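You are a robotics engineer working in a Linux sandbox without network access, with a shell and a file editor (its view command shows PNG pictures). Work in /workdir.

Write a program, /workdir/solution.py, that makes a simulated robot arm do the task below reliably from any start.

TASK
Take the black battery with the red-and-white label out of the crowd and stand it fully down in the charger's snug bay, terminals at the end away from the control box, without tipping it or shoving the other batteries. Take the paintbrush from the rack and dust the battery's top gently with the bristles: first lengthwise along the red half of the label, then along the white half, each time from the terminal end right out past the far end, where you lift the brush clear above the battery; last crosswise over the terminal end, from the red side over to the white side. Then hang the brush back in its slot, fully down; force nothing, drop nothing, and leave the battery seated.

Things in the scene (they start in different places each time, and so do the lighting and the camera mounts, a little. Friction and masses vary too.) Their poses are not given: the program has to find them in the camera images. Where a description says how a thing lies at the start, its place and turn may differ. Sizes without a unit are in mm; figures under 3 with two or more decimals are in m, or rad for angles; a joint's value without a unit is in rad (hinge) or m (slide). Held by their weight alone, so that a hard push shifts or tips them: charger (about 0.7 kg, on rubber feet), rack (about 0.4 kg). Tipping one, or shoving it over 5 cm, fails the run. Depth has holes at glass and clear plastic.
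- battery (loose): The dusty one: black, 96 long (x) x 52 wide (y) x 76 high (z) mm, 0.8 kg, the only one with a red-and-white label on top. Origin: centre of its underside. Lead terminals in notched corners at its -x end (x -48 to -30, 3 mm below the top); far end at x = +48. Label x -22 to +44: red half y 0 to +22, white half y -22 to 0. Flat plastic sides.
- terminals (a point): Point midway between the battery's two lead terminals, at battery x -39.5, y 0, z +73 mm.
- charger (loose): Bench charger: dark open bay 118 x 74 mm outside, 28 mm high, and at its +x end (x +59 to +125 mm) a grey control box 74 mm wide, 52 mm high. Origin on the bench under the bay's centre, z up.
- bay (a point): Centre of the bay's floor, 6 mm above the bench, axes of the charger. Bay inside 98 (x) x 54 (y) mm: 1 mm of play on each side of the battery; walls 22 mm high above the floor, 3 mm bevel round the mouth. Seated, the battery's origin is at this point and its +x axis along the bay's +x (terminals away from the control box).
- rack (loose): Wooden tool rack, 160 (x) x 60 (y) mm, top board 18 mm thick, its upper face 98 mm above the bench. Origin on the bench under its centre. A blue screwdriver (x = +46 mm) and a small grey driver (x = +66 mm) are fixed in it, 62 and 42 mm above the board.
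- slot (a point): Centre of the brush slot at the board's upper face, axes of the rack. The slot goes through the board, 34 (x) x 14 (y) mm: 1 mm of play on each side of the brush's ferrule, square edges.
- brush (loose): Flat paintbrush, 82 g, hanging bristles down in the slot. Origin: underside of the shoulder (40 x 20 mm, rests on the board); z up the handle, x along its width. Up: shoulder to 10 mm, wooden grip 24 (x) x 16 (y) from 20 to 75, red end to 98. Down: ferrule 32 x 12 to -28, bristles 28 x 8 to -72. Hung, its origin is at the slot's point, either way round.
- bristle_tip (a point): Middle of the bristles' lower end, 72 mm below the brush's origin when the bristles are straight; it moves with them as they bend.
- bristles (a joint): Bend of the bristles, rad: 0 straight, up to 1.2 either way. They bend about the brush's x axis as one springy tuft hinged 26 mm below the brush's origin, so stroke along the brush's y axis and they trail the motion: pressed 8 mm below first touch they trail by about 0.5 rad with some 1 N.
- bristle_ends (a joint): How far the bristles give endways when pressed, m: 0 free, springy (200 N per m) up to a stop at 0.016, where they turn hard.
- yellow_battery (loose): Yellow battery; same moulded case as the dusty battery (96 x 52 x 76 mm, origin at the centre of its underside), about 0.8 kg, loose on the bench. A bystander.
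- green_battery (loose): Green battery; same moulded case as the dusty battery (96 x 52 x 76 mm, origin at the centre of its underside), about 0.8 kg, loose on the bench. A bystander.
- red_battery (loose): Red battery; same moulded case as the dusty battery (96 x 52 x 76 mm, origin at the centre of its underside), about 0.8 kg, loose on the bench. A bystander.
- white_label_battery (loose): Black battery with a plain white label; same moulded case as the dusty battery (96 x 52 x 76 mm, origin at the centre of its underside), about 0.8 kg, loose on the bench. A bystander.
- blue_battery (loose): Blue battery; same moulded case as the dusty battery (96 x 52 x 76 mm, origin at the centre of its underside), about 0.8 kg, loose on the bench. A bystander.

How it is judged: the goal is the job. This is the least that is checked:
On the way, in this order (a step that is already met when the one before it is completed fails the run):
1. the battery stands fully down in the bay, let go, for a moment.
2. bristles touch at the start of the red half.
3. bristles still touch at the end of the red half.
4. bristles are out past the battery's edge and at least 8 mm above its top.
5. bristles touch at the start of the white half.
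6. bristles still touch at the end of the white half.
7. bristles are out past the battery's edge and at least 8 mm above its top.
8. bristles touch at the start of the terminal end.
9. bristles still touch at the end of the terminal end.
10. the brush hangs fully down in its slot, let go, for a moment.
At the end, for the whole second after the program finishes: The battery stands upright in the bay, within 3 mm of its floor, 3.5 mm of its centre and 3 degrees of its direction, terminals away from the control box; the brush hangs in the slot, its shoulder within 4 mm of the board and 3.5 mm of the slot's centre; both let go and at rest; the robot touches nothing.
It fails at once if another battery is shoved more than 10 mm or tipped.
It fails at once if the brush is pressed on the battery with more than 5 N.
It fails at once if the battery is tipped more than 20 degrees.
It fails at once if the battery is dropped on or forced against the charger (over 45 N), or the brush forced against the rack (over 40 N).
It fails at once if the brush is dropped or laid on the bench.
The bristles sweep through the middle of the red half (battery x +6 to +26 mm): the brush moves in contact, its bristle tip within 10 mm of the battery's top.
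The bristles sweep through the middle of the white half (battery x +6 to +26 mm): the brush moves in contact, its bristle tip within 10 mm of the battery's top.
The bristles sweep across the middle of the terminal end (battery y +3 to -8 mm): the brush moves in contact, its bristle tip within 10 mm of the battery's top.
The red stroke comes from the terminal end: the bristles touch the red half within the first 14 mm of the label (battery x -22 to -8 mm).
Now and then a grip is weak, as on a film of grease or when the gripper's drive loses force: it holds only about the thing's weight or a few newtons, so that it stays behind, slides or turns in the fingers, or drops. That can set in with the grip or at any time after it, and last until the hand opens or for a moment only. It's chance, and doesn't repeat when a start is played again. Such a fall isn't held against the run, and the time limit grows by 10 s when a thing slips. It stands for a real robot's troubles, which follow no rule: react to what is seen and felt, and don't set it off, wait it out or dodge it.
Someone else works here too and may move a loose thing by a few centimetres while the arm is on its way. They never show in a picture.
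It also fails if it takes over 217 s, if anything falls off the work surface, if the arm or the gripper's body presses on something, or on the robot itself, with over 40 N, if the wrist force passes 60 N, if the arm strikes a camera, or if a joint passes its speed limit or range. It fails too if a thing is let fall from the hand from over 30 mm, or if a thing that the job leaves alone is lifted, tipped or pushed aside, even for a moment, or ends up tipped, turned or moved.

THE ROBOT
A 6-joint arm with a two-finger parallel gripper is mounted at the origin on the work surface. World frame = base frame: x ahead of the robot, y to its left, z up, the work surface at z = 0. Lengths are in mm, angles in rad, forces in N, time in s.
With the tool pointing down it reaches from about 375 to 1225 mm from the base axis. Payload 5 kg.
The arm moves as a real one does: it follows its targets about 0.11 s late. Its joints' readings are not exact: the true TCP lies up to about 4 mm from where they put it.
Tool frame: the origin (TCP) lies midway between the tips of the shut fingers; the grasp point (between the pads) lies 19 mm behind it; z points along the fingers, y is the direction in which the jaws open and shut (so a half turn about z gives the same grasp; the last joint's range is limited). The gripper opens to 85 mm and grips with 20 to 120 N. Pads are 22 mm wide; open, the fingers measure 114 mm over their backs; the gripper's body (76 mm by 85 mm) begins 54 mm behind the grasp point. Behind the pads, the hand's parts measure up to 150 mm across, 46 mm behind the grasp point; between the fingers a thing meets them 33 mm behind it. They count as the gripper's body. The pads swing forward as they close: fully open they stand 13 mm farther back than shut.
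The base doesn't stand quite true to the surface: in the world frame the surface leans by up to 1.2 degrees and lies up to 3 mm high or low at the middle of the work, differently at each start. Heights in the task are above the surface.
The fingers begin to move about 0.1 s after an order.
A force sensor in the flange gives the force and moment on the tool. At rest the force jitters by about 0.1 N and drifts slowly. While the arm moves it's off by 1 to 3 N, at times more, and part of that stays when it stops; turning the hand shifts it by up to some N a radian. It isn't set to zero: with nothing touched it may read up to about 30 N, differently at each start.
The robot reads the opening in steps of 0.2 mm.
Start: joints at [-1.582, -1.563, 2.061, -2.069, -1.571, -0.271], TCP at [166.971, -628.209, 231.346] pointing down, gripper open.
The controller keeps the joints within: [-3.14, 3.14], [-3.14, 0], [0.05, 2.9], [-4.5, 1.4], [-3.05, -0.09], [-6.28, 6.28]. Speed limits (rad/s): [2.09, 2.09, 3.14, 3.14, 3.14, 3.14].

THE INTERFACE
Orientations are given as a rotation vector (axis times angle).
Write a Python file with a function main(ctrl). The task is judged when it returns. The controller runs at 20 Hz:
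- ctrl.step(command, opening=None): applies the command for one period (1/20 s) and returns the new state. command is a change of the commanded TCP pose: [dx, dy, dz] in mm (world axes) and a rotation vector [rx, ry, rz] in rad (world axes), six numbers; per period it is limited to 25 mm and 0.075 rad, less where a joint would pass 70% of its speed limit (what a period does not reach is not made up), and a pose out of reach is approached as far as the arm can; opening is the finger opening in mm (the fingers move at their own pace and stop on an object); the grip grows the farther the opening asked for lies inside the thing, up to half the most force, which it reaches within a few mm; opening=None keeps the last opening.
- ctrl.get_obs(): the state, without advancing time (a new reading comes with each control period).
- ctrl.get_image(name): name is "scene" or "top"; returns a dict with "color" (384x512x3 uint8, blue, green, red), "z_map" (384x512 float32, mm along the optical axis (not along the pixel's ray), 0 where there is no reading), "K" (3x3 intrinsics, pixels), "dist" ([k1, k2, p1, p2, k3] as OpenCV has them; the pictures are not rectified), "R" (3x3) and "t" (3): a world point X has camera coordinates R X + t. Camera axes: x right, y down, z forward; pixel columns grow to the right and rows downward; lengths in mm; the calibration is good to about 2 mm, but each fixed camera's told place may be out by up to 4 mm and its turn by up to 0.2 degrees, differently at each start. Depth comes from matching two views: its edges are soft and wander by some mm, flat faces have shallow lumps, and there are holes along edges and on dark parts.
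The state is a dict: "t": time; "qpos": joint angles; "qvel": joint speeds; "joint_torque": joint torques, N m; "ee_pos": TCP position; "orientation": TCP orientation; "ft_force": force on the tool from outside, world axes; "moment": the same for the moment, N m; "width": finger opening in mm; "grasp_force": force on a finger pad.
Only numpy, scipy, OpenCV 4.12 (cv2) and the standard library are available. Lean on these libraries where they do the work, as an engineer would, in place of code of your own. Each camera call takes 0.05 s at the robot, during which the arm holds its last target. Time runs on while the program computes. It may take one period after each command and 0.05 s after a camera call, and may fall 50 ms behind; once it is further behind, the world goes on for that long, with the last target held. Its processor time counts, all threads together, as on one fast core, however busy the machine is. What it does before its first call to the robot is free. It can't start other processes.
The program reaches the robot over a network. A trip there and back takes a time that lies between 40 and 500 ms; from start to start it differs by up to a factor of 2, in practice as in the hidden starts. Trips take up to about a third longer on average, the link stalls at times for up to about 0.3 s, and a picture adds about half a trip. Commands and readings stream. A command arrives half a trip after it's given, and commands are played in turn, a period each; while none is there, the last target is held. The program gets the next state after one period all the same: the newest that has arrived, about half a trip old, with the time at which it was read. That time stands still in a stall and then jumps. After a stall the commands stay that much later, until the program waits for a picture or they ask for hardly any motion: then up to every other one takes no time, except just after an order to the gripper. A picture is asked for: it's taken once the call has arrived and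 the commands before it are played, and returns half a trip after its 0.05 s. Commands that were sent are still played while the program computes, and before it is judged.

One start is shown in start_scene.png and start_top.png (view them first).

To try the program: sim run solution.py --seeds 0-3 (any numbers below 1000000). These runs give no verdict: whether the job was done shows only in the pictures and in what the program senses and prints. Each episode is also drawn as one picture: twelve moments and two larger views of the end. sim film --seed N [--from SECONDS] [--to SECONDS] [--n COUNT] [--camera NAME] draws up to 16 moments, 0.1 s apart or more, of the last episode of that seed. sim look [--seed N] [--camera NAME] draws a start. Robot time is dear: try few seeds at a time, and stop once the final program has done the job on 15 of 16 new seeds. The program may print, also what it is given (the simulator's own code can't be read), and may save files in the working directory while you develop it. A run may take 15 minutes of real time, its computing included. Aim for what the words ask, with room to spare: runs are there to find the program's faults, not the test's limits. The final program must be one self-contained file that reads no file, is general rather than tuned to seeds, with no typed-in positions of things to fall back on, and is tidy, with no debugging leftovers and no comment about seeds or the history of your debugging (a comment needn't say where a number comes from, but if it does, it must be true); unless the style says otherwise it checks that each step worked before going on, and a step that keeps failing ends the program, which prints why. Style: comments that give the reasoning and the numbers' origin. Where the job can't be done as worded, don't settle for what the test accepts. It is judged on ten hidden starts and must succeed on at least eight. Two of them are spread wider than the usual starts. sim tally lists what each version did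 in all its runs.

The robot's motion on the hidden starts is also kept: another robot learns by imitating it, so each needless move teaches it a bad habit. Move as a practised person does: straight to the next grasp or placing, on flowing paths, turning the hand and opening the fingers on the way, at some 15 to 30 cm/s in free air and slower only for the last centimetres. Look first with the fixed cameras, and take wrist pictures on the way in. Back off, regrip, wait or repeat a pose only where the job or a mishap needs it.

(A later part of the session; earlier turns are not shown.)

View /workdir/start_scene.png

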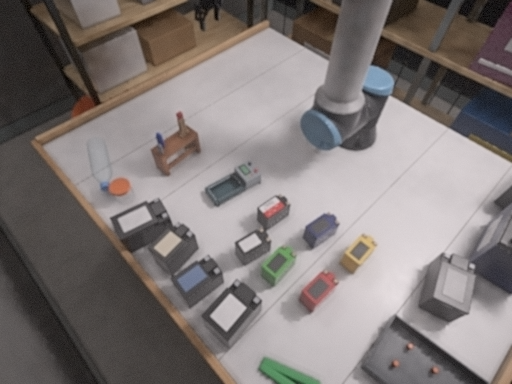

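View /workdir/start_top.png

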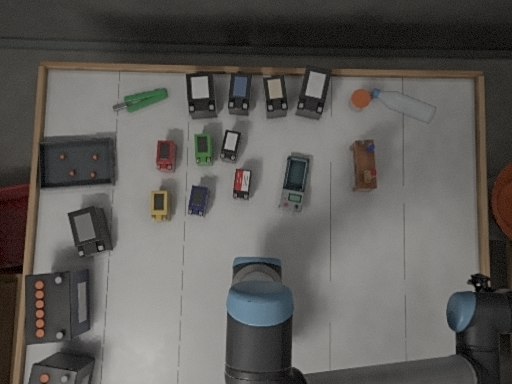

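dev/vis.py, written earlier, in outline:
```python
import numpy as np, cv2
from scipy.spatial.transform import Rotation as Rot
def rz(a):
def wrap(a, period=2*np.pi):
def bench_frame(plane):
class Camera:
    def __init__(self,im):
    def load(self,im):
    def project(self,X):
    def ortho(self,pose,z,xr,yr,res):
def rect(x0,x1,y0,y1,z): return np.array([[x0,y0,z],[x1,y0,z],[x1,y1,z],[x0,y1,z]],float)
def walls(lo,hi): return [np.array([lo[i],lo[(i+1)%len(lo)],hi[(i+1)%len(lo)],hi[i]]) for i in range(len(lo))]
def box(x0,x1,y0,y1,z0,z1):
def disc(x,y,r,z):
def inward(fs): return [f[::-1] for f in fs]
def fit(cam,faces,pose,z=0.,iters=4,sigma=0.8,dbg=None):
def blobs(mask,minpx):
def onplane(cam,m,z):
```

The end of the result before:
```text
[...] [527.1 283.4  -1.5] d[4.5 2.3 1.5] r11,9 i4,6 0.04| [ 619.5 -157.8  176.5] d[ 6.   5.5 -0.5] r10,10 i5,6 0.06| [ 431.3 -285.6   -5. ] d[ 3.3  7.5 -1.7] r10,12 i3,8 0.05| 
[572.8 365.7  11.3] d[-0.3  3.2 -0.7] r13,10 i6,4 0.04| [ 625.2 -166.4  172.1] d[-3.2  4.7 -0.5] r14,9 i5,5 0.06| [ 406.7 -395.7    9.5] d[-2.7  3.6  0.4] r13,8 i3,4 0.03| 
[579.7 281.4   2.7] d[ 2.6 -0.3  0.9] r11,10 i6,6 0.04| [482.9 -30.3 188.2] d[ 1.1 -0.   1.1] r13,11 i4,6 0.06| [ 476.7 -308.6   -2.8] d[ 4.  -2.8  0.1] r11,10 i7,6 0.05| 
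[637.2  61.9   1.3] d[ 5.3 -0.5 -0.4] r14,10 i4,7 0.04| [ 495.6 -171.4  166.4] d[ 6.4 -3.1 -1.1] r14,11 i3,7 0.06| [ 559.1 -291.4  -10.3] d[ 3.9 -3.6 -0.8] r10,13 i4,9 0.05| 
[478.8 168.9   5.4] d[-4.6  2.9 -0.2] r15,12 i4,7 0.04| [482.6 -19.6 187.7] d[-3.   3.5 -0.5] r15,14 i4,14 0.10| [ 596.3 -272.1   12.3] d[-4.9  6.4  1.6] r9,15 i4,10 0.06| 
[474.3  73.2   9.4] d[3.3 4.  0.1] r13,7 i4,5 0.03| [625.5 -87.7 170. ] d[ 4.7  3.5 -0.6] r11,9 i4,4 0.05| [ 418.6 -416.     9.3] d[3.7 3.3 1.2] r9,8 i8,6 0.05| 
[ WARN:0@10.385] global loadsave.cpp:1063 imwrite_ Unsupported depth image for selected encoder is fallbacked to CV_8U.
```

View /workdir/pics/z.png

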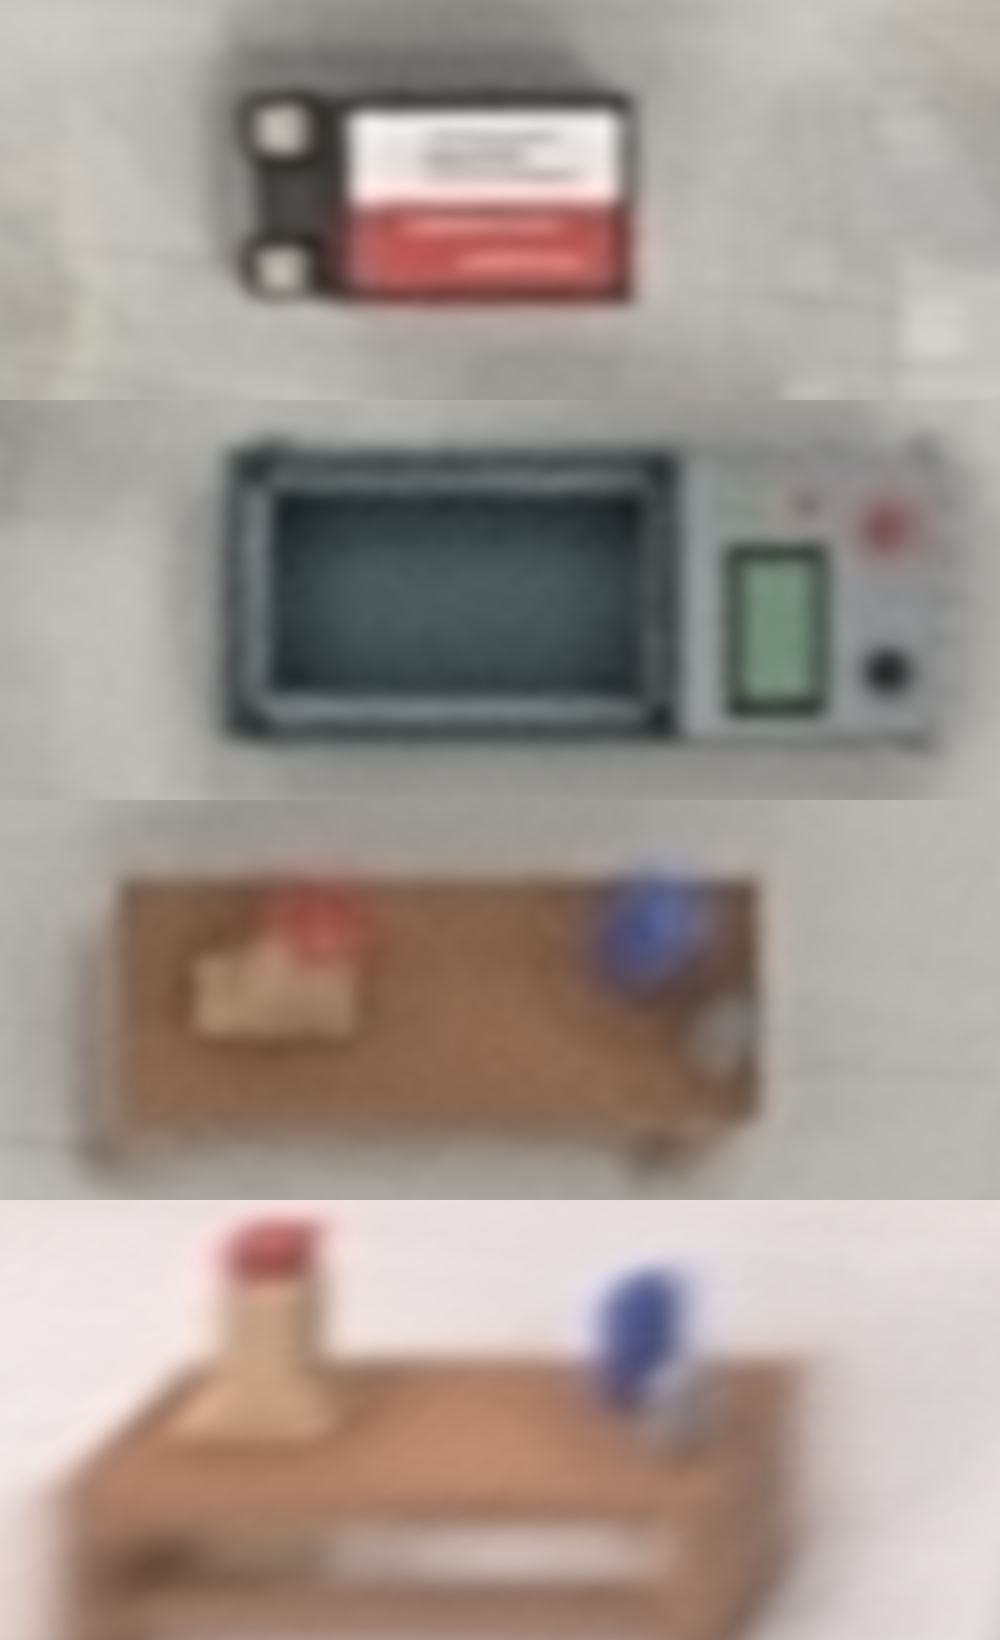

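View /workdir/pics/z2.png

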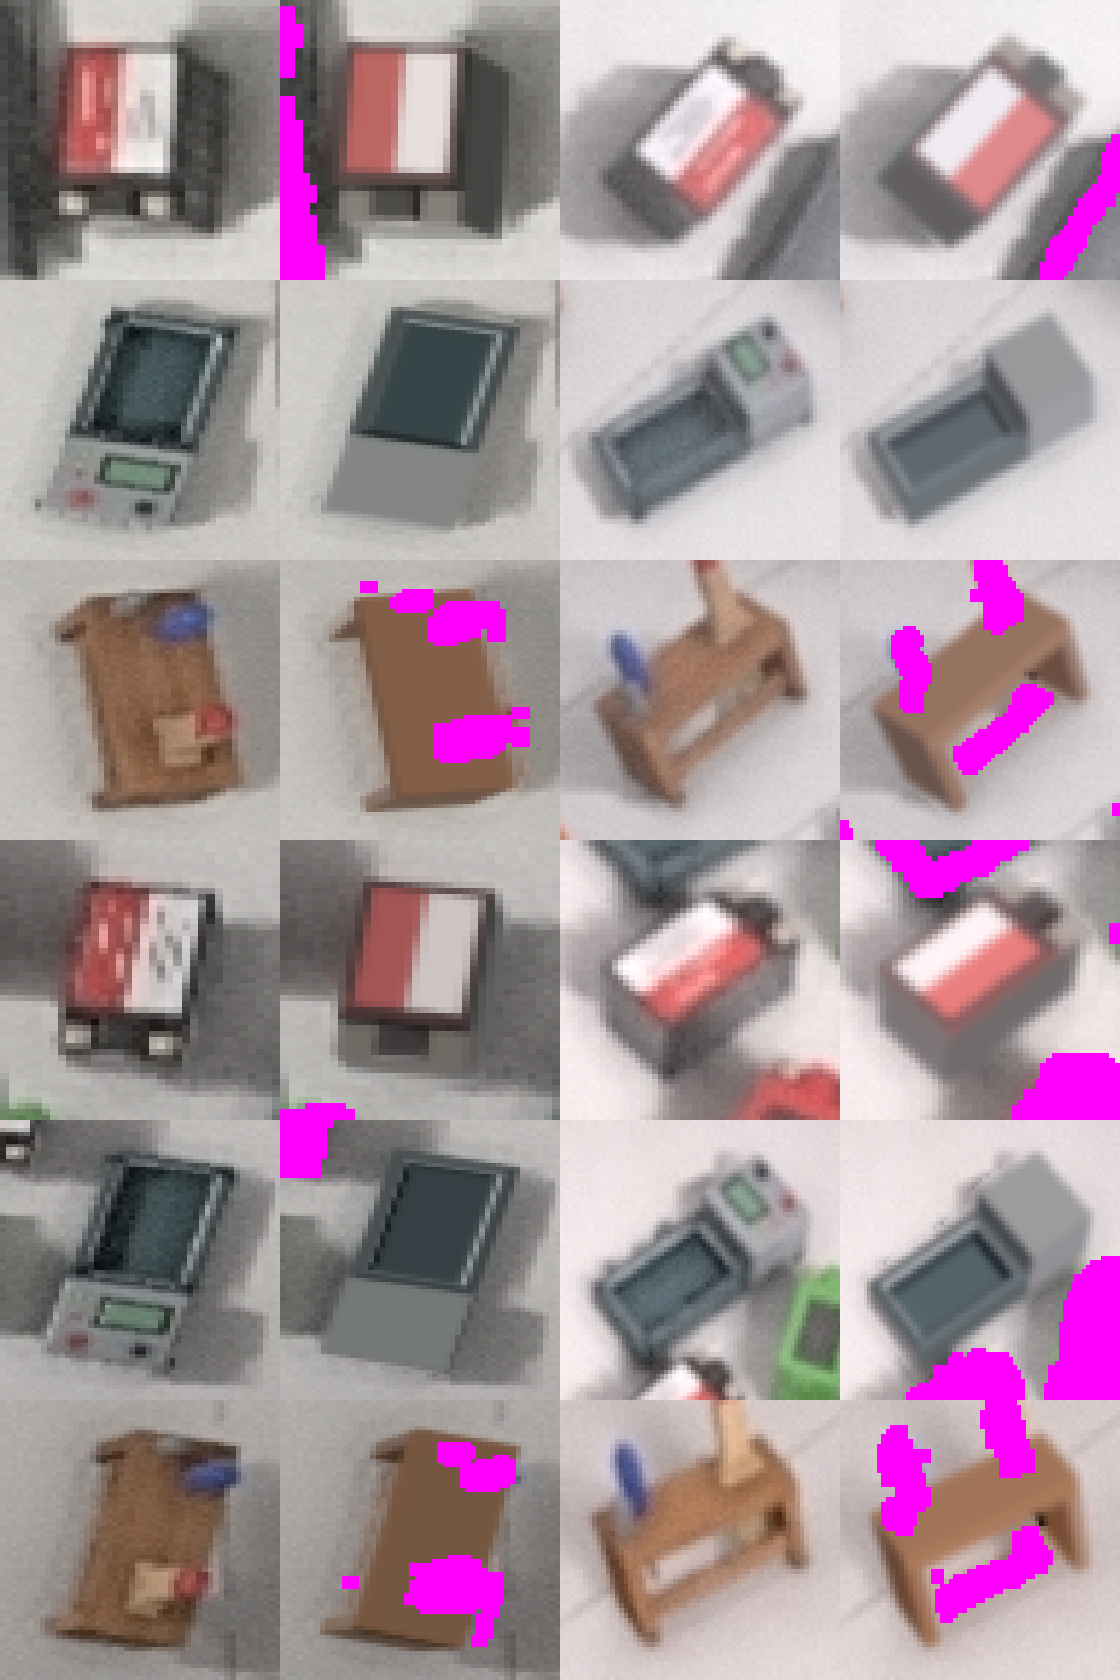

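```bash
cd /workdir; cat dev/vis.py > dev/e1.py; cat >> dev/e1.py <<'E'
import pickle,time
DOWN=np.diag([1.,-1,-1])
def main(ctrl):
    log=[];pics=[]
    def pic(n,tag):
        im=ctrl.get_image(n);pics.append((tag,n,im,ctrl.get_obs(),q.copy()));return im
    o=ctrl.get_obs();q=np.zeros(5)
    cams=[Camera(pic(n,'start')) for n in('top','scene')]
    g=coarse(cams[0]);P=[]
    for m,p in zip((BATTERY,CHARGER,RACK),g):
        a=fit(cams[0],m,p,iters=8,sigma=.5)[0];b=fit(cams[1],m,a,iters=10,sigma=.9)[0];P.append((a+b)/2)
    bat,ch,rack=P
    pl=(cams[0].plane+cams[1].plane)/2*[1,1,.5];Rb,tb=bench_frame(pl)
    cp=o['ee_pos'].copy();cR=Rot.from_rotvec(o['orientation']).as_matrix()
    M=Rb.T@cR;q=np.r_[Rb.T@(cp-tb),np.arctan2(M[1,0],M[0,0]),85]
    tag=''
    def step(n):
        nonlocal cp,cR,q
        p=Rb@n[:3]+tb;R=Rb@rz(n[3])@DOWN
        o=ctrl.step(np.r_[p-cp,Rot.from_matrix(R@cR.T).as_rotvec()],n[4]);cp,cR,q=p,R,n.copy()
        log.append((tag,q.copy(),cp.copy(),o));return o
    def go(*legs,T=.5):
        pts=[q];ts=[0]
        for *w,v in legs:
            w=np.array(w,float);ts.append(ts[-1]+max(np.linalg.norm((w-pts[-1])[:3])/v,abs(w[3]-pts[-1][3])/1.3,.05));pts.append(w)
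        k=np.hanning(int(T*20)+2)[1:-1];k/=k.sum();t=np.arange(-len(k),ts[-1]*20+len(k))/20
        for n in np.stack([np.convolve(np.interp(t,ts,c),k,'valid') for c in np.array(pts).T],1)[1:]: o=step(n)
        return o
    def wait(s):
        for i in range(int(s*20)):o=step(q)
        return o
    def both(t):
        pic('scene',t);pic('top',t)
    tag='approach';go((*(q[:2]*.4+bat[:2]*.6+[60,0]),250,bat[2]*.6+q[3]*.4,75,280),(*bat[:2],130,bat[2],70,250));wait(.5);both('hover')
    tag='down';go((*bat[:2],90,bat[2],70,100));wait(.3);both('low')
    go((*bat[:2],36,bat[2],70,60));wait(1);both('open')
    tag='close'
    for w in (60,56,54,53,52,51,50,49,48,46,44):
        n=q.copy();n[4]=w;step(n);o=wait(.6);print(w,o['width'],o['grasp_force'],o['ft_force'].round(1))
    both('held')
    tag='lift';go((*bat[:2],136,bat[2],44,120));wait(1.5);both('lift')
    y=q[3]+wrap(ch[2]-q[3])
    tag='carry';go((*ch[:2],136,y,44,200));wait(1.5);both('over')
    tag='lower';go((*ch[:2],76,y,44,100));wait(1.5);both('mouth')
    f0=wait(.2)['ft_force'];tag='insert'
    while q[2]>34:
        o=step(q-[0,0,.15,0,0])
        if np.linalg.norm(o['ft_force']-f0)>15:break
    wait(1);both('stop');print('stopped',q,o['ft_force']-f0)
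    pickle.dump(dict(log=log,pics=pics,P=P,pl=pl),open('/workdir/data/e1_%d.pk'%bat[1],'wb'))
E
sim run dev/e1.py --seeds 1-2; ls data pics
```

```text
seed 1: ran (38.16 s, 0.42 s of it while the program computed)
  peaks (forces smoothed over 0.04 s; joint_speed as a share of its limit): {'wrist_N': 47.34, 'joint_speed': 0.35}
  printed:
    60 59.94 0.002769857528619468 [ 3.5 -7.7 -5.1]
    56 55.944 0.0 [ 3.5 -7.8 -5.4]
    54 53.946 0.26227813214063644 [ 3.5 -8.  -4.5]
    53 53.058 0.8754963800311089 [ 3.2 -9.1 -3.4]
    52 52.17 4.401110485196114 [ 2.6 -8.1 -2.1]
    51 51.726 35.56042894721031 [ 2.  -7.4  1. ]
    50 51.504 61.91179096698761 [ 1.7 -7.   2.7]
    49 51.504 61.91212177276611 [ 1.7 -6.9  2.7]
    48 51.504 61.9116935133934 [ 1.4 -7.   2.7]
    46 51.504 61.91167116165161 [ 1.5 -7.1  2.5]
    44 51.504 61.911723017692566 [ 1.6 -7.   2.7]
    stopped [ 427.47411943 -141.7313324    64.45         -2.93005138   44.        ] [-4.7362225   3.68529137 15.08097663]
seed 2: stopped at 8.47 s: the force at the wrist passed 60 N (8.47 s, 0.31 s of it while the program computed)
  peaks (forces smoothed over 0.04 s; joint_speed as a share of its limit): {'wrist_N': 65.6, 'joint_speed': 0.28}; upsets: ['battery was moved 19 mm at 4.2 s']
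seed 1 drawn, picture: /workdir/pics/film_14_1.png
seed 2 drawn, picture: /workdir/pics/film_14_2.png
2 run
data:
cap_1799218612670.pkl
cap_1799218627337.pkl
cap_1799218627383.pkl
cap_1799218627453.pkl
cap_1799218627953.pkl
cap_1799218636211.pkl
cap_1799218636404.pkl
cap_1799218636445.pkl
cap_1799218638077.pkl
cap_1799218643546.pkl
cap_1799218644359.pkl
cap_1799218645014.pkl
e1_35.pk
res.pk

pics:
all_scene.png
all_top.png
film_14_1.png
film_14_2.png
look_1.png
z.png
z2.png
z_scene.png
z_top.png
```

View /workdir/pics/film_14_1.png

```bash
cd /workdir; cat > dev/t3.py <<'E'
import sys;sys.path.insert(0,'dev')
from vis import *
import pickle
np.set_printoptions(precision=2,suppress=True,linewidth=200)
d=pickle.load(open('data/e1_35.pk','rb'));print(d['P'],d['pl'])
cams={n:Camera(im) for t,n,im,o,q in d['pics'][:2]}
T={'scene':[],'top':[]}
for t,n,im,o,q in d['pics'][2:]:
    u,v=cams[n].project(q[:3]).astype(int)
    T[n].append(cv2.resize(cv2.convertScaleAbs(im['color'][v-50:v+50,u-50:u+50],alpha=1.3),(400,400),interpolation=cv2.INTER_CUBIC))
cv2.imwrite('pics/z.png',np.vstack([np.hstack(T[n][i:i+4]) for n in T for i in(0,4)]))
for i,(tag,q,cp,o) in enumerate(d['log']):
    if (i%5==0 and tag!='close') or (tag=='insert' and i%2==0): print(tag,round(o['t'],2),q[:4],o['ee_pos']-cp,o['ft_force'],(o['moment']*1000).round(),round(o['grasp_force'],1))
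E
python3 dev/t3.py
```

View /workdir/pics/z.png

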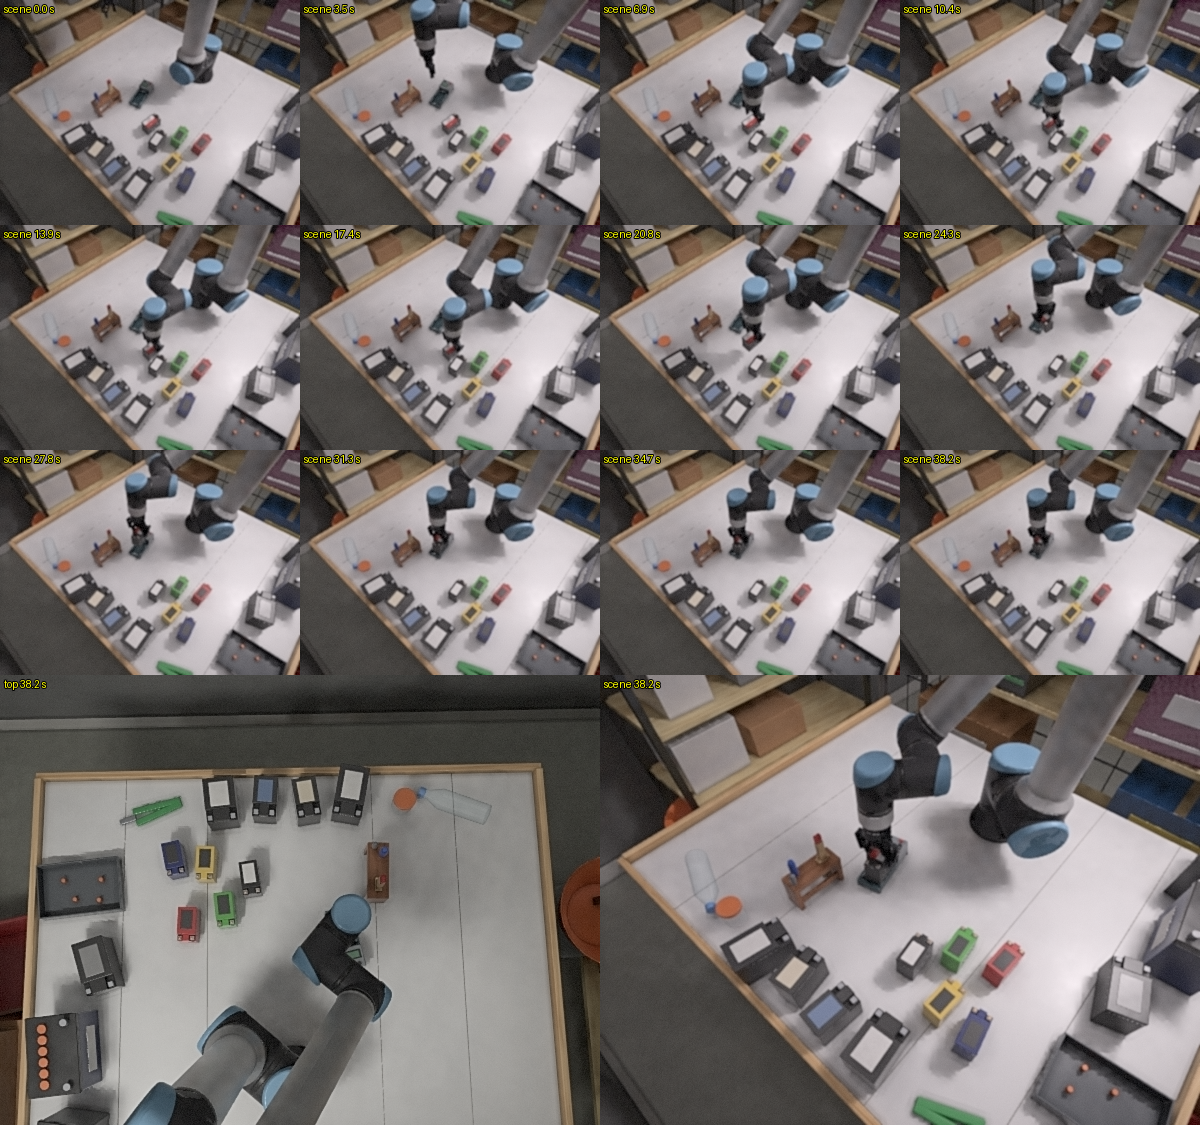

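```text
[array([518.24,  35.45,  -0.09]), array([ 427.47, -141.73,    3.35]), array([ 580.37, -242.68,   -0.04])] [-0.02  0.   -3.01]
approach 0.93 [ 163.42 -627.6   228.58   -1.31] [-0.  0. -0.] [  1.67 -11.79  -5.26] [33. -2. 33.] 0.0
approach 1.2 [ 171.93 -615.2   229.25   -1.29] [ -8.52 -12.36  -0.59] [  1.01 -11.66  -5.3 ] [36. 56. 27.] 0.0
approach 1.43 [ 206.94 -564.16  232.     -1.19] [-40.96 -59.69  -2.75] [  2.1  -12.1   -6.28] [-128.   59.   32.] 0.0
approach 1.69 [ 246.49 -506.5   235.1    -1.09] [-54.06 -78.99  -3.6 ] [  1.48 -12.39  -5.5 ] [-33.  -5.  22.] 0.0
approach 1.93 [ 286.05 -448.83  238.21   -0.98] [-57.71 -84.41  -3.79] [  3.14 -11.48  -4.79] [ -4. -19.  15.] 0.0
approach 2.2 [ 325.61 -391.16  241.31   -0.88] [-54.4  -79.69  -3.58] [  3.61 -10.38  -6.75] [ 21. -27.   2.] 0.0
approach 2.46 [ 365.16 -333.49  244.42   -0.77] [-53.06 -77.81  -3.47] [  2.41 -11.18  -5.73] [ 32. -17. -32.] 0.0
approach 2.71 [ 404.69 -275.83  247.48   -0.66] [-53.03 -77.8   -3.49] [  3.23 -11.65  -4.87] [ 25. -19. -31.] 0.0
approach 2.95 [ 437.86 -218.97  242.71   -0.56] [-50.45 -82.72   4.02] [  1.43 -10.91  -4.96] [ 10.  -1. -56.] 0.0
approach 3.21 [ 456.65 -163.92  220.21   -0.46] [-30.29 -78.69  26.75] [  5.02 -10.14  -6.81] [ 21. -62. -60.] 0.0
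approach 3.46 [ 473.59 -109.1   195.4    -0.36] [-23.35 -77.73  34.97] [ 3.25 -9.58 -4.31] [  8. -20. -75.] 0.0
approach 3.69 [490.52 -54.29 170.6   -0.25] [-24.24 -81.34  36.91] [ 2.48 -9.66 -6.39] [  9.  16. -87.] 0.0
approach 3.96 [507.33   0.13 145.98  -0.15] [-23.04 -77.3   35.07] [ 2.19 -8.53 -7.21] [  5.  18. -92.] 0.0
approach 4.2 [517.56  33.26 130.99  -0.09] [-17.05 -57.46  26.08] [ 2.93 -8.86 -5.2 ] [  -2.   18. -107.] 0.0
approach 4.45 [518.24  35.45 130.    -0.09] [ -3.89 -12.84   5.75] [ 3.34 -7.15 -5.31] [ 136.  -20. -100.] 0.0
approach 4.7 [518.24  35.45 130.    -0.09] [-0.16 -0.25  0.07] [ 3.01 -7.89 -5.45] [  11.   12. -106.] 0.0
down 5.78 [518.24  35.45 129.93  -0.09] [0.   0.   0.07] [ 3.21 -7.7  -5.06] [ -19.   25. -101.] 0.0
down 6.03 [518.24  35.45 121.23  -0.09] [ 0.13 -0.02  8.76] [ 3.02 -7.86 -4.84] [ -16.   13. -103.] 0.0
down 6.29 [518.24  35.45  98.77  -0.09] [ 0.56 -0.1  28.  ] [ 3.02 -7.35 -4.76] [ -9.  30. -98.] 0.0
down 6.54 [518.24  35.45  90.07  -0.09] [ 0.37 -0.08 17.87] [ 3.37 -6.72 -5.3 ] [-15.  20. -88.] 0.0
down 6.79 [518.24  35.45  90.    -0.09] [-0.1   0.02  1.84] [ 3.41 -7.48 -5.91] [ -8.  28. -87.] 0.0
down 7.83 [518.24  35.45  89.96  -0.09] [0.   0.   0.04] [ 3.83 -7.21 -4.89] [-15.  17. -90.] 0.0
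down 8.06 [518.24  35.45  84.74  -0.09] [ 0.08 -0.01  5.25] [ 3.52 -7.22 -4.74] [-16.  17. -79.] 0.0
down 8.32 [518.24  35.45  70.5   -0.09] [ 0.35 -0.06 17.35] [ 3.29 -7.44 -4.54] [-13.  13. -97.] 0.0
down 8.57 [518.24  35.45  55.5   -0.09] [ 0.38 -0.07 21.12] [ 3.19 -7.61 -5.19] [ -18.   25. -100.] 0.0
down 8.82 [518.24  35.45  41.26  -0.09] [ 0.34 -0.06 20.44] [ 3.22 -8.18 -4.78] [ -12.   26. -102.] 0.0
down 9.06 [518.24  35.45  36.04  -0.09] [ 0.18 -0.03 11.25] [ 4.08 -7.72 -5.28] [ -16.   11. -100.] 0.0
down 9.32 [518.24  35.45  36.    -0.09] [-0.07  0.01  1.1 ] [ 3.11 -6.91 -5.39] [-13.  16. -89.] 0.0
down 9.57 [518.24  35.45  36.    -0.09] [-0.01  0.   -0.  ] [ 3.34 -7.47 -4.91] [-14.  12. -97.] 0.0
down 9.81 [518.24  35.45  36.    -0.09] [-0.  0. -0.] [ 3.31 -7.49 -4.98] [-12.  22. -91.] 0.0
down 10.07 [518.24  35.45  36.    -0.09] [-0.  0.  0.] [ 3.27 -7.33 -5.1 ] [ -8.  15. -97.] 0.0
lift 18.83 [518.24  35.45  36.    -0.09] [ 0.37 -0.15  0.33] [ 1.32 -6.89  2.77] [-271.  553. -128.] 61.9
lift 19.06 [518.24  35.45  42.45  -0.09] [ 0.28 -0.13 -6.12] [ 1.59 -6.97  2.75] [-261.  561. -128.] 61.9
lift 19.31 [518.24  35.45  69.    -0.09] [ -1.11   0.25 -31.47] [  3.63  -7.64 -14.76] [-18. 104. -93.] 63.8
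lift 19.57 [518.24  35.45  99.    -0.09] [ -1.3    0.3  -40.72] [  3.42  -7.39 -14.42] [-29.  67. -98.] 63.8
lift 19.81 [518.24  35.45 126.84  -0.09] [ -1.17   0.27 -40.81] [  3.92  -8.54 -14.01] [-22.  71. -99.] 63.8
lift 20.07 [518.24  35.45 135.94  -0.09] [ -0.73   0.18 -18.71] [  2.42  -7.78 -13.08] [-38.  31. -97.] 63.8
lift 20.32 [518.24  35.45 136.    -0.09] [-0.45  0.13 -2.13] [  3.35  -7.5  -13.55] [-19.  62. -88.] 63.8
lift 20.58 [518.24  35.45 136.    -0.09] [-0.6   0.17 -0.61] [  3.34  -7.67 -14.  ] [-32.  67. -96.] 63.8
lift 20.82 [518.24  35.45 136.    -0.09] [-0.62  0.17 -0.62] [  3.54  -7.61 -13.86] [-22.  66. -97.] 63.8
lift 21.07 [518.24  35.45 136.    -0.09] [-0.62  0.17 -0.62] [  3.45  -7.76 -13.94] [-26.  58. -99.] 63.8
lift 21.32 [518.24  35.45 136.    -0.09] [-0.62  0.17 -0.62] [  3.56  -7.76 -13.95] [-25.  61. -96.] 63.8
lift 21.57 [518.24  35.45 136.    -0.09] [-0.62  0.17 -0.62] [  3.4   -7.73 -13.98] [-28.  58. -90.] 63.8
carry 22.59 [517.71  34.42 136.    -0.11] [-0.09  1.2  -0.62] [  3.49  -7.77 -13.76] [ -22.   61. -106.] 63.8
carry 22.83 [510.94  21.2  136.    -0.32] [ 6.51 14.06 -0.69] [  3.82  -7.46 -13.66] [ 15.  29. -95.] 63.8
carry 23.08 [500.59   0.99 136.    -0.64] [13.52 27.74 -0.75] [  4.41  -5.89 -14.23] [108. -24. -62.] 63.8
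carry 23.34 [490.2  -19.28 136.    -0.97] [14.09 28.83 -0.76] [  2.16  -8.83 -13.42] [ 20.  31. -54.] 63.7
carry 23.57 [479.82 -39.54 136.    -1.29] [15.15 30.89 -0.76] [  2.16  -9.69 -13.6 ] [ 32.   1. -26.] 63.7
carry 23.83 [469.44 -59.81 136.    -1.62] [14.47 29.57 -0.75] [  2.84 -11.34 -13.6 ] [ 38. -35.  32.] 63.7
carry 24.09 [459.05 -80.08 136.    -1.94] [14.14 28.92 -0.74] [  0.82 -11.07 -13.47] [ 43. -67.  62.] 63.7
carry 24.33 [ 448.67 -100.35  136.     -2.27] [14.51 29.63 -0.74] [  0.92 -13.88 -13.22] [  34. -100.  110.] 63.7
carry 24.59 [ 438.29 -120.62  136.     -2.59] [14.18 28.98 -0.74] [ -1.53 -12.56 -13.61] [   4. -122.  150.] 63.7
carry 24.84 [ 429.4  -137.96  136.     -2.87] [12.71 26.08 -0.72] [ -2.44 -11.52 -13.63] [ -29. -139.  175.] 63.7
carry 25.08 [ 427.47 -141.73  136.     -2.93] [ 4.98 10.93 -0.63] [ -2.24 -10.77 -12.54] [-134. -100.  165.] 63.7
carry 25.33 [ 427.47 -141.73  136.     -2.93] [-0.1   1.07 -0.58] [ -3.52 -10.75 -13.55] [-137. -126.  171.] 63.8
carry 25.58 [ 427.47 -141.73  136.     -2.93] [-0.47  0.4  -0.59] [ -3.35 -10.32 -13.6 ] [ -74. -151.  182.] 63.8
carry 25.83 [ 427.47 -141.73  136.     -2.93] [-0.47  0.4  -0.58] [ -3.29 -10.58 -13.45] [ -82. -159.  177.] 63.8
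carry 26.07 [ 427.47 -141.73  136.     -2.93] [-0.47  0.41 -0.59] [ -3.17 -10.49 -13.52] [ -80. -156.  174.] 63.8
carry 26.33 [ 427.47 -141.73  136.     -2.93] [-0.47  0.41 -0.59] [ -3.13 -10.47 -13.53] [ -78. -145.  179.] 63.8
carry 26.57 [ 427.47 -141.73  136.     -2.93] [-0.47  0.4  -0.59] [ -3.24 -10.54 -13.57] [ -76. -160.  179.] 63.8
lower 27.65 [ 427.47 -141.73  133.12   -2.93] [-0.43  0.4   2.29] [ -3.32 -10.52 -13.9 ] [ -79. -163.  177.] 63.8
lower 27.9 [ 427.47 -141.73  113.5    -2.93] [-0.07  0.3  20.73] [ -3.16 -10.51 -13.34] [ -81. -147.  174.] 63.8
lower 28.15 [ 427.47 -141.73   88.91   -2.93] [ 0.22  0.19 33.53] [ -3.19 -10.13 -12.52] [ -79. -141.  184.] 63.8
lower 28.35 [ 427.47 -141.73   76.41   -2.93] [ 0.01  0.29 26.89] [ -2.65 -11.23 -13.05] [ -83. -140.  190.] 63.8
lower 28.64 [ 427.47 -141.73   76.     -2.93] [-0.53  0.48  3.39] [ -3.58 -11.6  -13.89] [ -86. -155.  189.] 63.8
lower 28.89 [ 427.47 -141.73   76.     -2.93] [-0.52  0.44 -0.47] [ -3.32 -10.72 -13.22] [ -80. -155.  180.] 63.8
lower 29.13 [ 427.47 -141.73   76.     -2.93] [-0.47  0.41 -0.49] [ -3.28 -10.61 -13.32] [ -77. -148.  179.] 63.8
lower 29.38 [ 427.47 -141.73   76.     -2.93] [-0.47  0.41 -0.49] [ -3.17 -10.61 -13.33] [ -71. -150.  185.] 63.8
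lower 29.65 [ 427.47 -141.73   76.     -2.93] [-0.47  0.41 -0.49] [ -3.31 -10.51 -13.48] [ -71. -152.  182.] 63.8
lower 29.88 [ 427.47 -141.73   76.     -2.93] [-0.47  0.41 -0.49] [ -3.3  -10.32 -13.4 ] [ -78. -145.  182.] 63.8
lower 30.93 [ 427.47 -141.73   76.     -2.93] [-0.47  0.41 -0.49] [ -3.16 -10.44 -13.34] [ -70. -148.  183.] 63.8
insert 31.02 [ 427.47 -141.73   75.85   -2.93] [-0.47  0.41 -0.34] [ -3.39 -10.46 -13.61] [ -73. -152.  180.] 63.8
insert 31.12 [ 427.47 -141.73   75.55   -2.93] [-0.47  0.41 -0.04] [ -3.23 -10.44 -13.44] [ -74. -151.  183.] 63.8
insert 31.16 [ 427.47 -141.73   75.4    -2.93] [-0.47  0.41  0.11] [ -3.19 -10.51 -13.57] [ -76. -154.  180.] 63.8
insert 31.23 [ 427.47 -141.73   75.25   -2.93] [-0.46  0.41  0.26] [ -3.1  -10.52 -13.31] [ -74. -147.  180.] 63.8
insert 31.3 [ 427.47 -141.73   74.95   -2.93] [-0.45  0.4   0.49] [ -3.23 -10.74 -13.25] [ -76. -151.  180.] 63.8
insert 31.4 [ 427.47 -141.73   74.65   -2.93] [-0.45  0.4   0.54] [ -3.38 -10.75 -13.25] [ -76. -149.  188.] 63.8
insert 31.52 [ 427.47 -141.73   74.35   -2.93] [-0.46  0.41  0.47] [ -3.4  -10.77 -13.44] [ -79. -146.  190.] 63.8
insert 31.62 [ 427.47 -141.73   74.05   -2.93] [-0.46  0.41  0.49] [ -3.68 -10.9  -13.16] [ -79. -143.  184.] 63.8
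insert 31.66 [ 427.47 -141.73   73.9    -2.93] [-0.46  0.41  0.54] [ -3.65 -10.88 -13.26] [ -68. -139.  191.] 63.8
insert 31.72 [ 427.47 -141.73   73.75   -2.93] [-0.46  0.41  0.52] [ -3.92 -10.81 -13.2 ] [ -79. -148.  182.] 63.8
insert 31.82 [ 427.47 -141.73   73.45   -2.93] [-0.46  0.41  0.5 ] [ -4.03 -10.7  -13.08] [ -73. -148.  180.] 63.8
insert 31.92 [ 427.47 -141.73   73.15   -2.93] [-0.46  0.41  0.52] [ -3.73 -10.49 -13.35] [ -76. -145.  177.] 63.8
insert 32.02 [ 427.47 -141.73   72.85   -2.93] [-0.46  0.41  0.5 ] [ -3.72 -10.49 -13.31] [ -76. -144.  186.] 63.8
insert 32.12 [ 427.47 -141.73   72.55   -2.93] [-0.46  0.4   0.55] [ -3.66 -10.78 -13.23] [ -80. -147.  185.] 63.8
insert 32.17 [ 427.47 -141.73   72.4    -2.93] [-0.46  0.41  0.57] [ -3.83 -10.68 -13.29] [ -71. -150.  190.] 63.8
insert 32.22 [ 427.47 -141.73   72.25   -2.93] [-0.46  0.41  0.6 ] [ -4.04 -10.83 -13.05] [ -75. -145.  187.] 63.8
insert 32.31 [ 427.47 -141.73   71.95   -2.93] [-0.46  0.41  0.62] [ -3.8  -10.71 -12.87] [ -78. -146.  188.] 63.8
insert 32.42 [ 427.47 -141.73   71.65   -2.93] [-0.46  0.41  0.58] [ -3.8  -10.42 -12.99] [ -76. -141.  184.] 63.8
insert 32.51 [ 427.47 -141.73   71.35   -2.93] [-0.46  0.41  0.62] [ -3.93 -10.66 -12.6 ] [ -73. -138.  174.] 63.8
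insert 32.61 [ 427.47 -141.73   71.05   -2.93] [-0.46  0.41  0.63] [ -4.04 -10.84 -12.84] [ -73. -142.  181.] 63.8
insert 32.67 [ 427.47 -141.73   70.9    -2.93] [-0.46  0.41  0.58] [ -4.01 -10.78 -12.93] [ -76. -140.  186.] 63.8
insert 32.73 [ 427.47 -141.73   70.75   -2.93] [-0.46  0.41  0.58] [ -4.02 -10.82 -12.58] [ -73. -131.  185.] 63.8
insert 32.83 [ 427.47 -141.73   70.45   -2.93] [-0.46  0.41  0.58] [ -3.82 -10.73 -12.87] [ -67. -134.  182.] 63.8
insert 32.92 [ 427.47 -141.73   70.15   -2.93] [-0.46  0.41  0.6 ] [ -3.64 -10.9  -12.72] [ -72. -141.  184.] 63.8
insert 33.02 [ 427.47 -141.73   69.85   -2.93] [-0.46  0.41  0.58] [ -3.9  -10.8  -12.75] [ -83. -139.  194.] 63.8
insert 33.12 [ 427.47 -141.73   69.55   -2.93] [-0.46  0.41  0.58] [ -4.17 -10.91 -12.95] [ -75. -145.  184.] 63.8
insert 33.17 [ 427.47 -141.73   69.4    -2.93] [-0.46  0.41  0.61] [ -4.04 -10.87 -12.73] [ -79. -134.  189.] 63.8
insert 33.22 [ 427.47 -141.73   69.25   -2.93] [-0.46  0.41  0.6 ] [ -4.02 -10.88 -12.62] [ -82. -136.  188.] 63.8
insert 33.33 [ 427.47 -141.73   68.95   -2.93] [-0.46  0.41  0.58] [ -3.82 -10.95 -12.46] [ -77. -135.  189.] 63.8
insert 33.42 [ 427.47 -141.73   68.65   -2.93] [-0.46  0.41  0.58] [ -3.92 -10.87 -12.93] [ -76. -149.  188.] 63.8
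insert 33.52 [ 427.47 -141.73   68.35   -2.93] [-0.46  0.41  0.61] [ -4.06 -10.84 -12.98] [ -79. -139.  191.] 63.8
insert 33.62 [ 427.47 -141.73   68.05   -2.93] [-0.46  0.41  0.61] [ -4.07 -10.87 -12.9 ] [ -78. -131.  187.] 63.8
insert 33.65 [ 427.47 -141.73   67.9    -2.93] [-0.46  0.41  0.66] [ -4.03 -10.9  -12.91] [ -76. -142.  189.] 63.8
insert 33.73 [ 427.47 -141.73   67.75   -2.93] [-0.46  0.41  0.58] [ -3.78 -10.87 -12.93] [ -78. -142.  186.] 63.8
insert 33.82 [ 427.47 -141.73   67.45   -2.93] [-0.46  0.41  0.61] [ -3.71 -10.75 -13.15] [ -77. -145.  185.] 63.8
insert 33.92 [ 427.47 -141.73   67.15   -2.93] [-0.46  0.41  0.61] [ -4.05 -10.88 -12.99] [ -78. -145.  185.] 63.8
insert 34.02 [ 427.47 -141.73   66.85   -2.93] [-0.46  0.41  0.58] [ -3.55 -11.27 -13.33] [ -74. -149.  188.] 63.8
insert 34.11 [ 427.47 -141.73   66.55   -2.93] [-0.46  0.41  0.64] [ -3.67 -10.91 -13.32] [ -82. -139.  185.] 63.8
insert 34.14 [ 427.47 -141.73   66.4    -2.93] [-0.46  0.41  0.69] [ -3.37 -11.05 -13.11] [ -72. -146.  190.] 63.8
insert 34.23 [ 427.47 -141.73   66.25   -2.93] [-0.46  0.41  0.59] [ -3.7  -10.94 -13.02] [ -78. -138.  192.] 63.8
insert 34.31 [ 427.47 -141.73   65.95   -2.93] [-0.45  0.4   0.64] [ -3.77 -11.19 -12.97] [ -81. -139.  191.] 63.8
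insert 34.42 [ 427.47 -141.73   65.65   -2.93] [-0.46  0.41  0.59] [ -3.69 -11.16 -13.03] [ -81. -142.  195.] 63.8
insert 34.52 [ 427.47 -141.73   65.35   -2.93] [-0.46  0.41  0.59] [ -3.68 -11.11 -12.84] [ -80. -147.  197.] 63.8
insert 34.61 [ 427.47 -141.73   65.05   -2.93] [-0.46  0.41  0.64] [ -3.78 -11.1  -12.49] [ -76. -125.  192.] 63.8
insert 34.67 [ 427.47 -141.73   64.9    -2.93] [-0.45  0.4   0.62] [ -3.86 -11.   -12.46] [ -70. -149.  191.] 63.8
insert 34.7 [ 427.47 -141.73   64.75   -2.93] [-0.44  0.4   0.68] [ -3.65 -10.75 -11.35] [  27. -117.  179.] 63.9
insert 34.83 [ 427.47 -141.73   64.45   -2.93] [-0.31  0.35  0.77] [-7.92 -6.72  1.61] [1680. 1474.  224.] 65.3
insert 34.92 [ 427.47 -141.73   64.45   -2.93] [-0.23  0.32  0.65] [-11.82  -3.97  11.88] [2827. 2735.  252.] 66.4
insert 35.02 [ 427.47 -141.73   64.45   -2.93] [-0.14  0.28  0.52] [-16.57  -0.89  23.64] [4176. 4218.  291.] 67.6
insert 35.12 [ 427.47 -141.73   64.45   -2.93] [-0.06  0.24  0.4 ] [-20.15   1.9   33.21] [5294. 5417.  317.] 68.7
insert 35.17 [ 427.47 -141.73   64.45   -2.93] [-0.02  0.23  0.37] [-21.46   3.07  36.02] [5635. 5801.  332.] 69.0
insert 35.22 [ 427.47 -141.73   64.45   -2.93] [-0.01  0.23  0.36] [-21.82   3.16  36.63] [5723. 5928.  350.] 69.1
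insert 35.32 [ 427.47 -141.73   64.45   -2.93] [-0.    0.23  0.36] [-21.91   3.31  36.66] [5755. 5964.  351.] 69.1
insert 35.42 [ 427.47 -141.73   64.45   -2.93] [-0.01  0.22  0.36] [-22.1    3.3   36.78] [5736. 5968.  344.] 69.1
insert 35.51 [ 427.47 -141.73   64.45   -2.93] [-0.01  0.22  0.36] [-22.05   3.21  36.72] [5743. 5965.  347.] 69.1
insert 35.61 [ 427.47 -141.73   64.45   -2.93] [-0.01  0.23  0.36] [-21.9    3.28  36.72] [5749. 5964.  342.] 69.1
insert 35.67 [ 427.47 -141.73   64.45   -2.93] [-0.01  0.22  0.36] [-22.1    3.3   36.79] [5730. 5965.  346.] 69.1
insert 35.71 [ 427.47 -141.73   64.45   -2.93] [-0.    0.22  0.36] [-22.04   3.14  36.79] [5737. 5970.  346.] 69.1
insert 35.83 [ 427.47 -141.73   64.45   -2.93] [-0.01  0.22  0.36] [-22.01   3.38  36.83] [5737. 5970.  343.] 69.1
```

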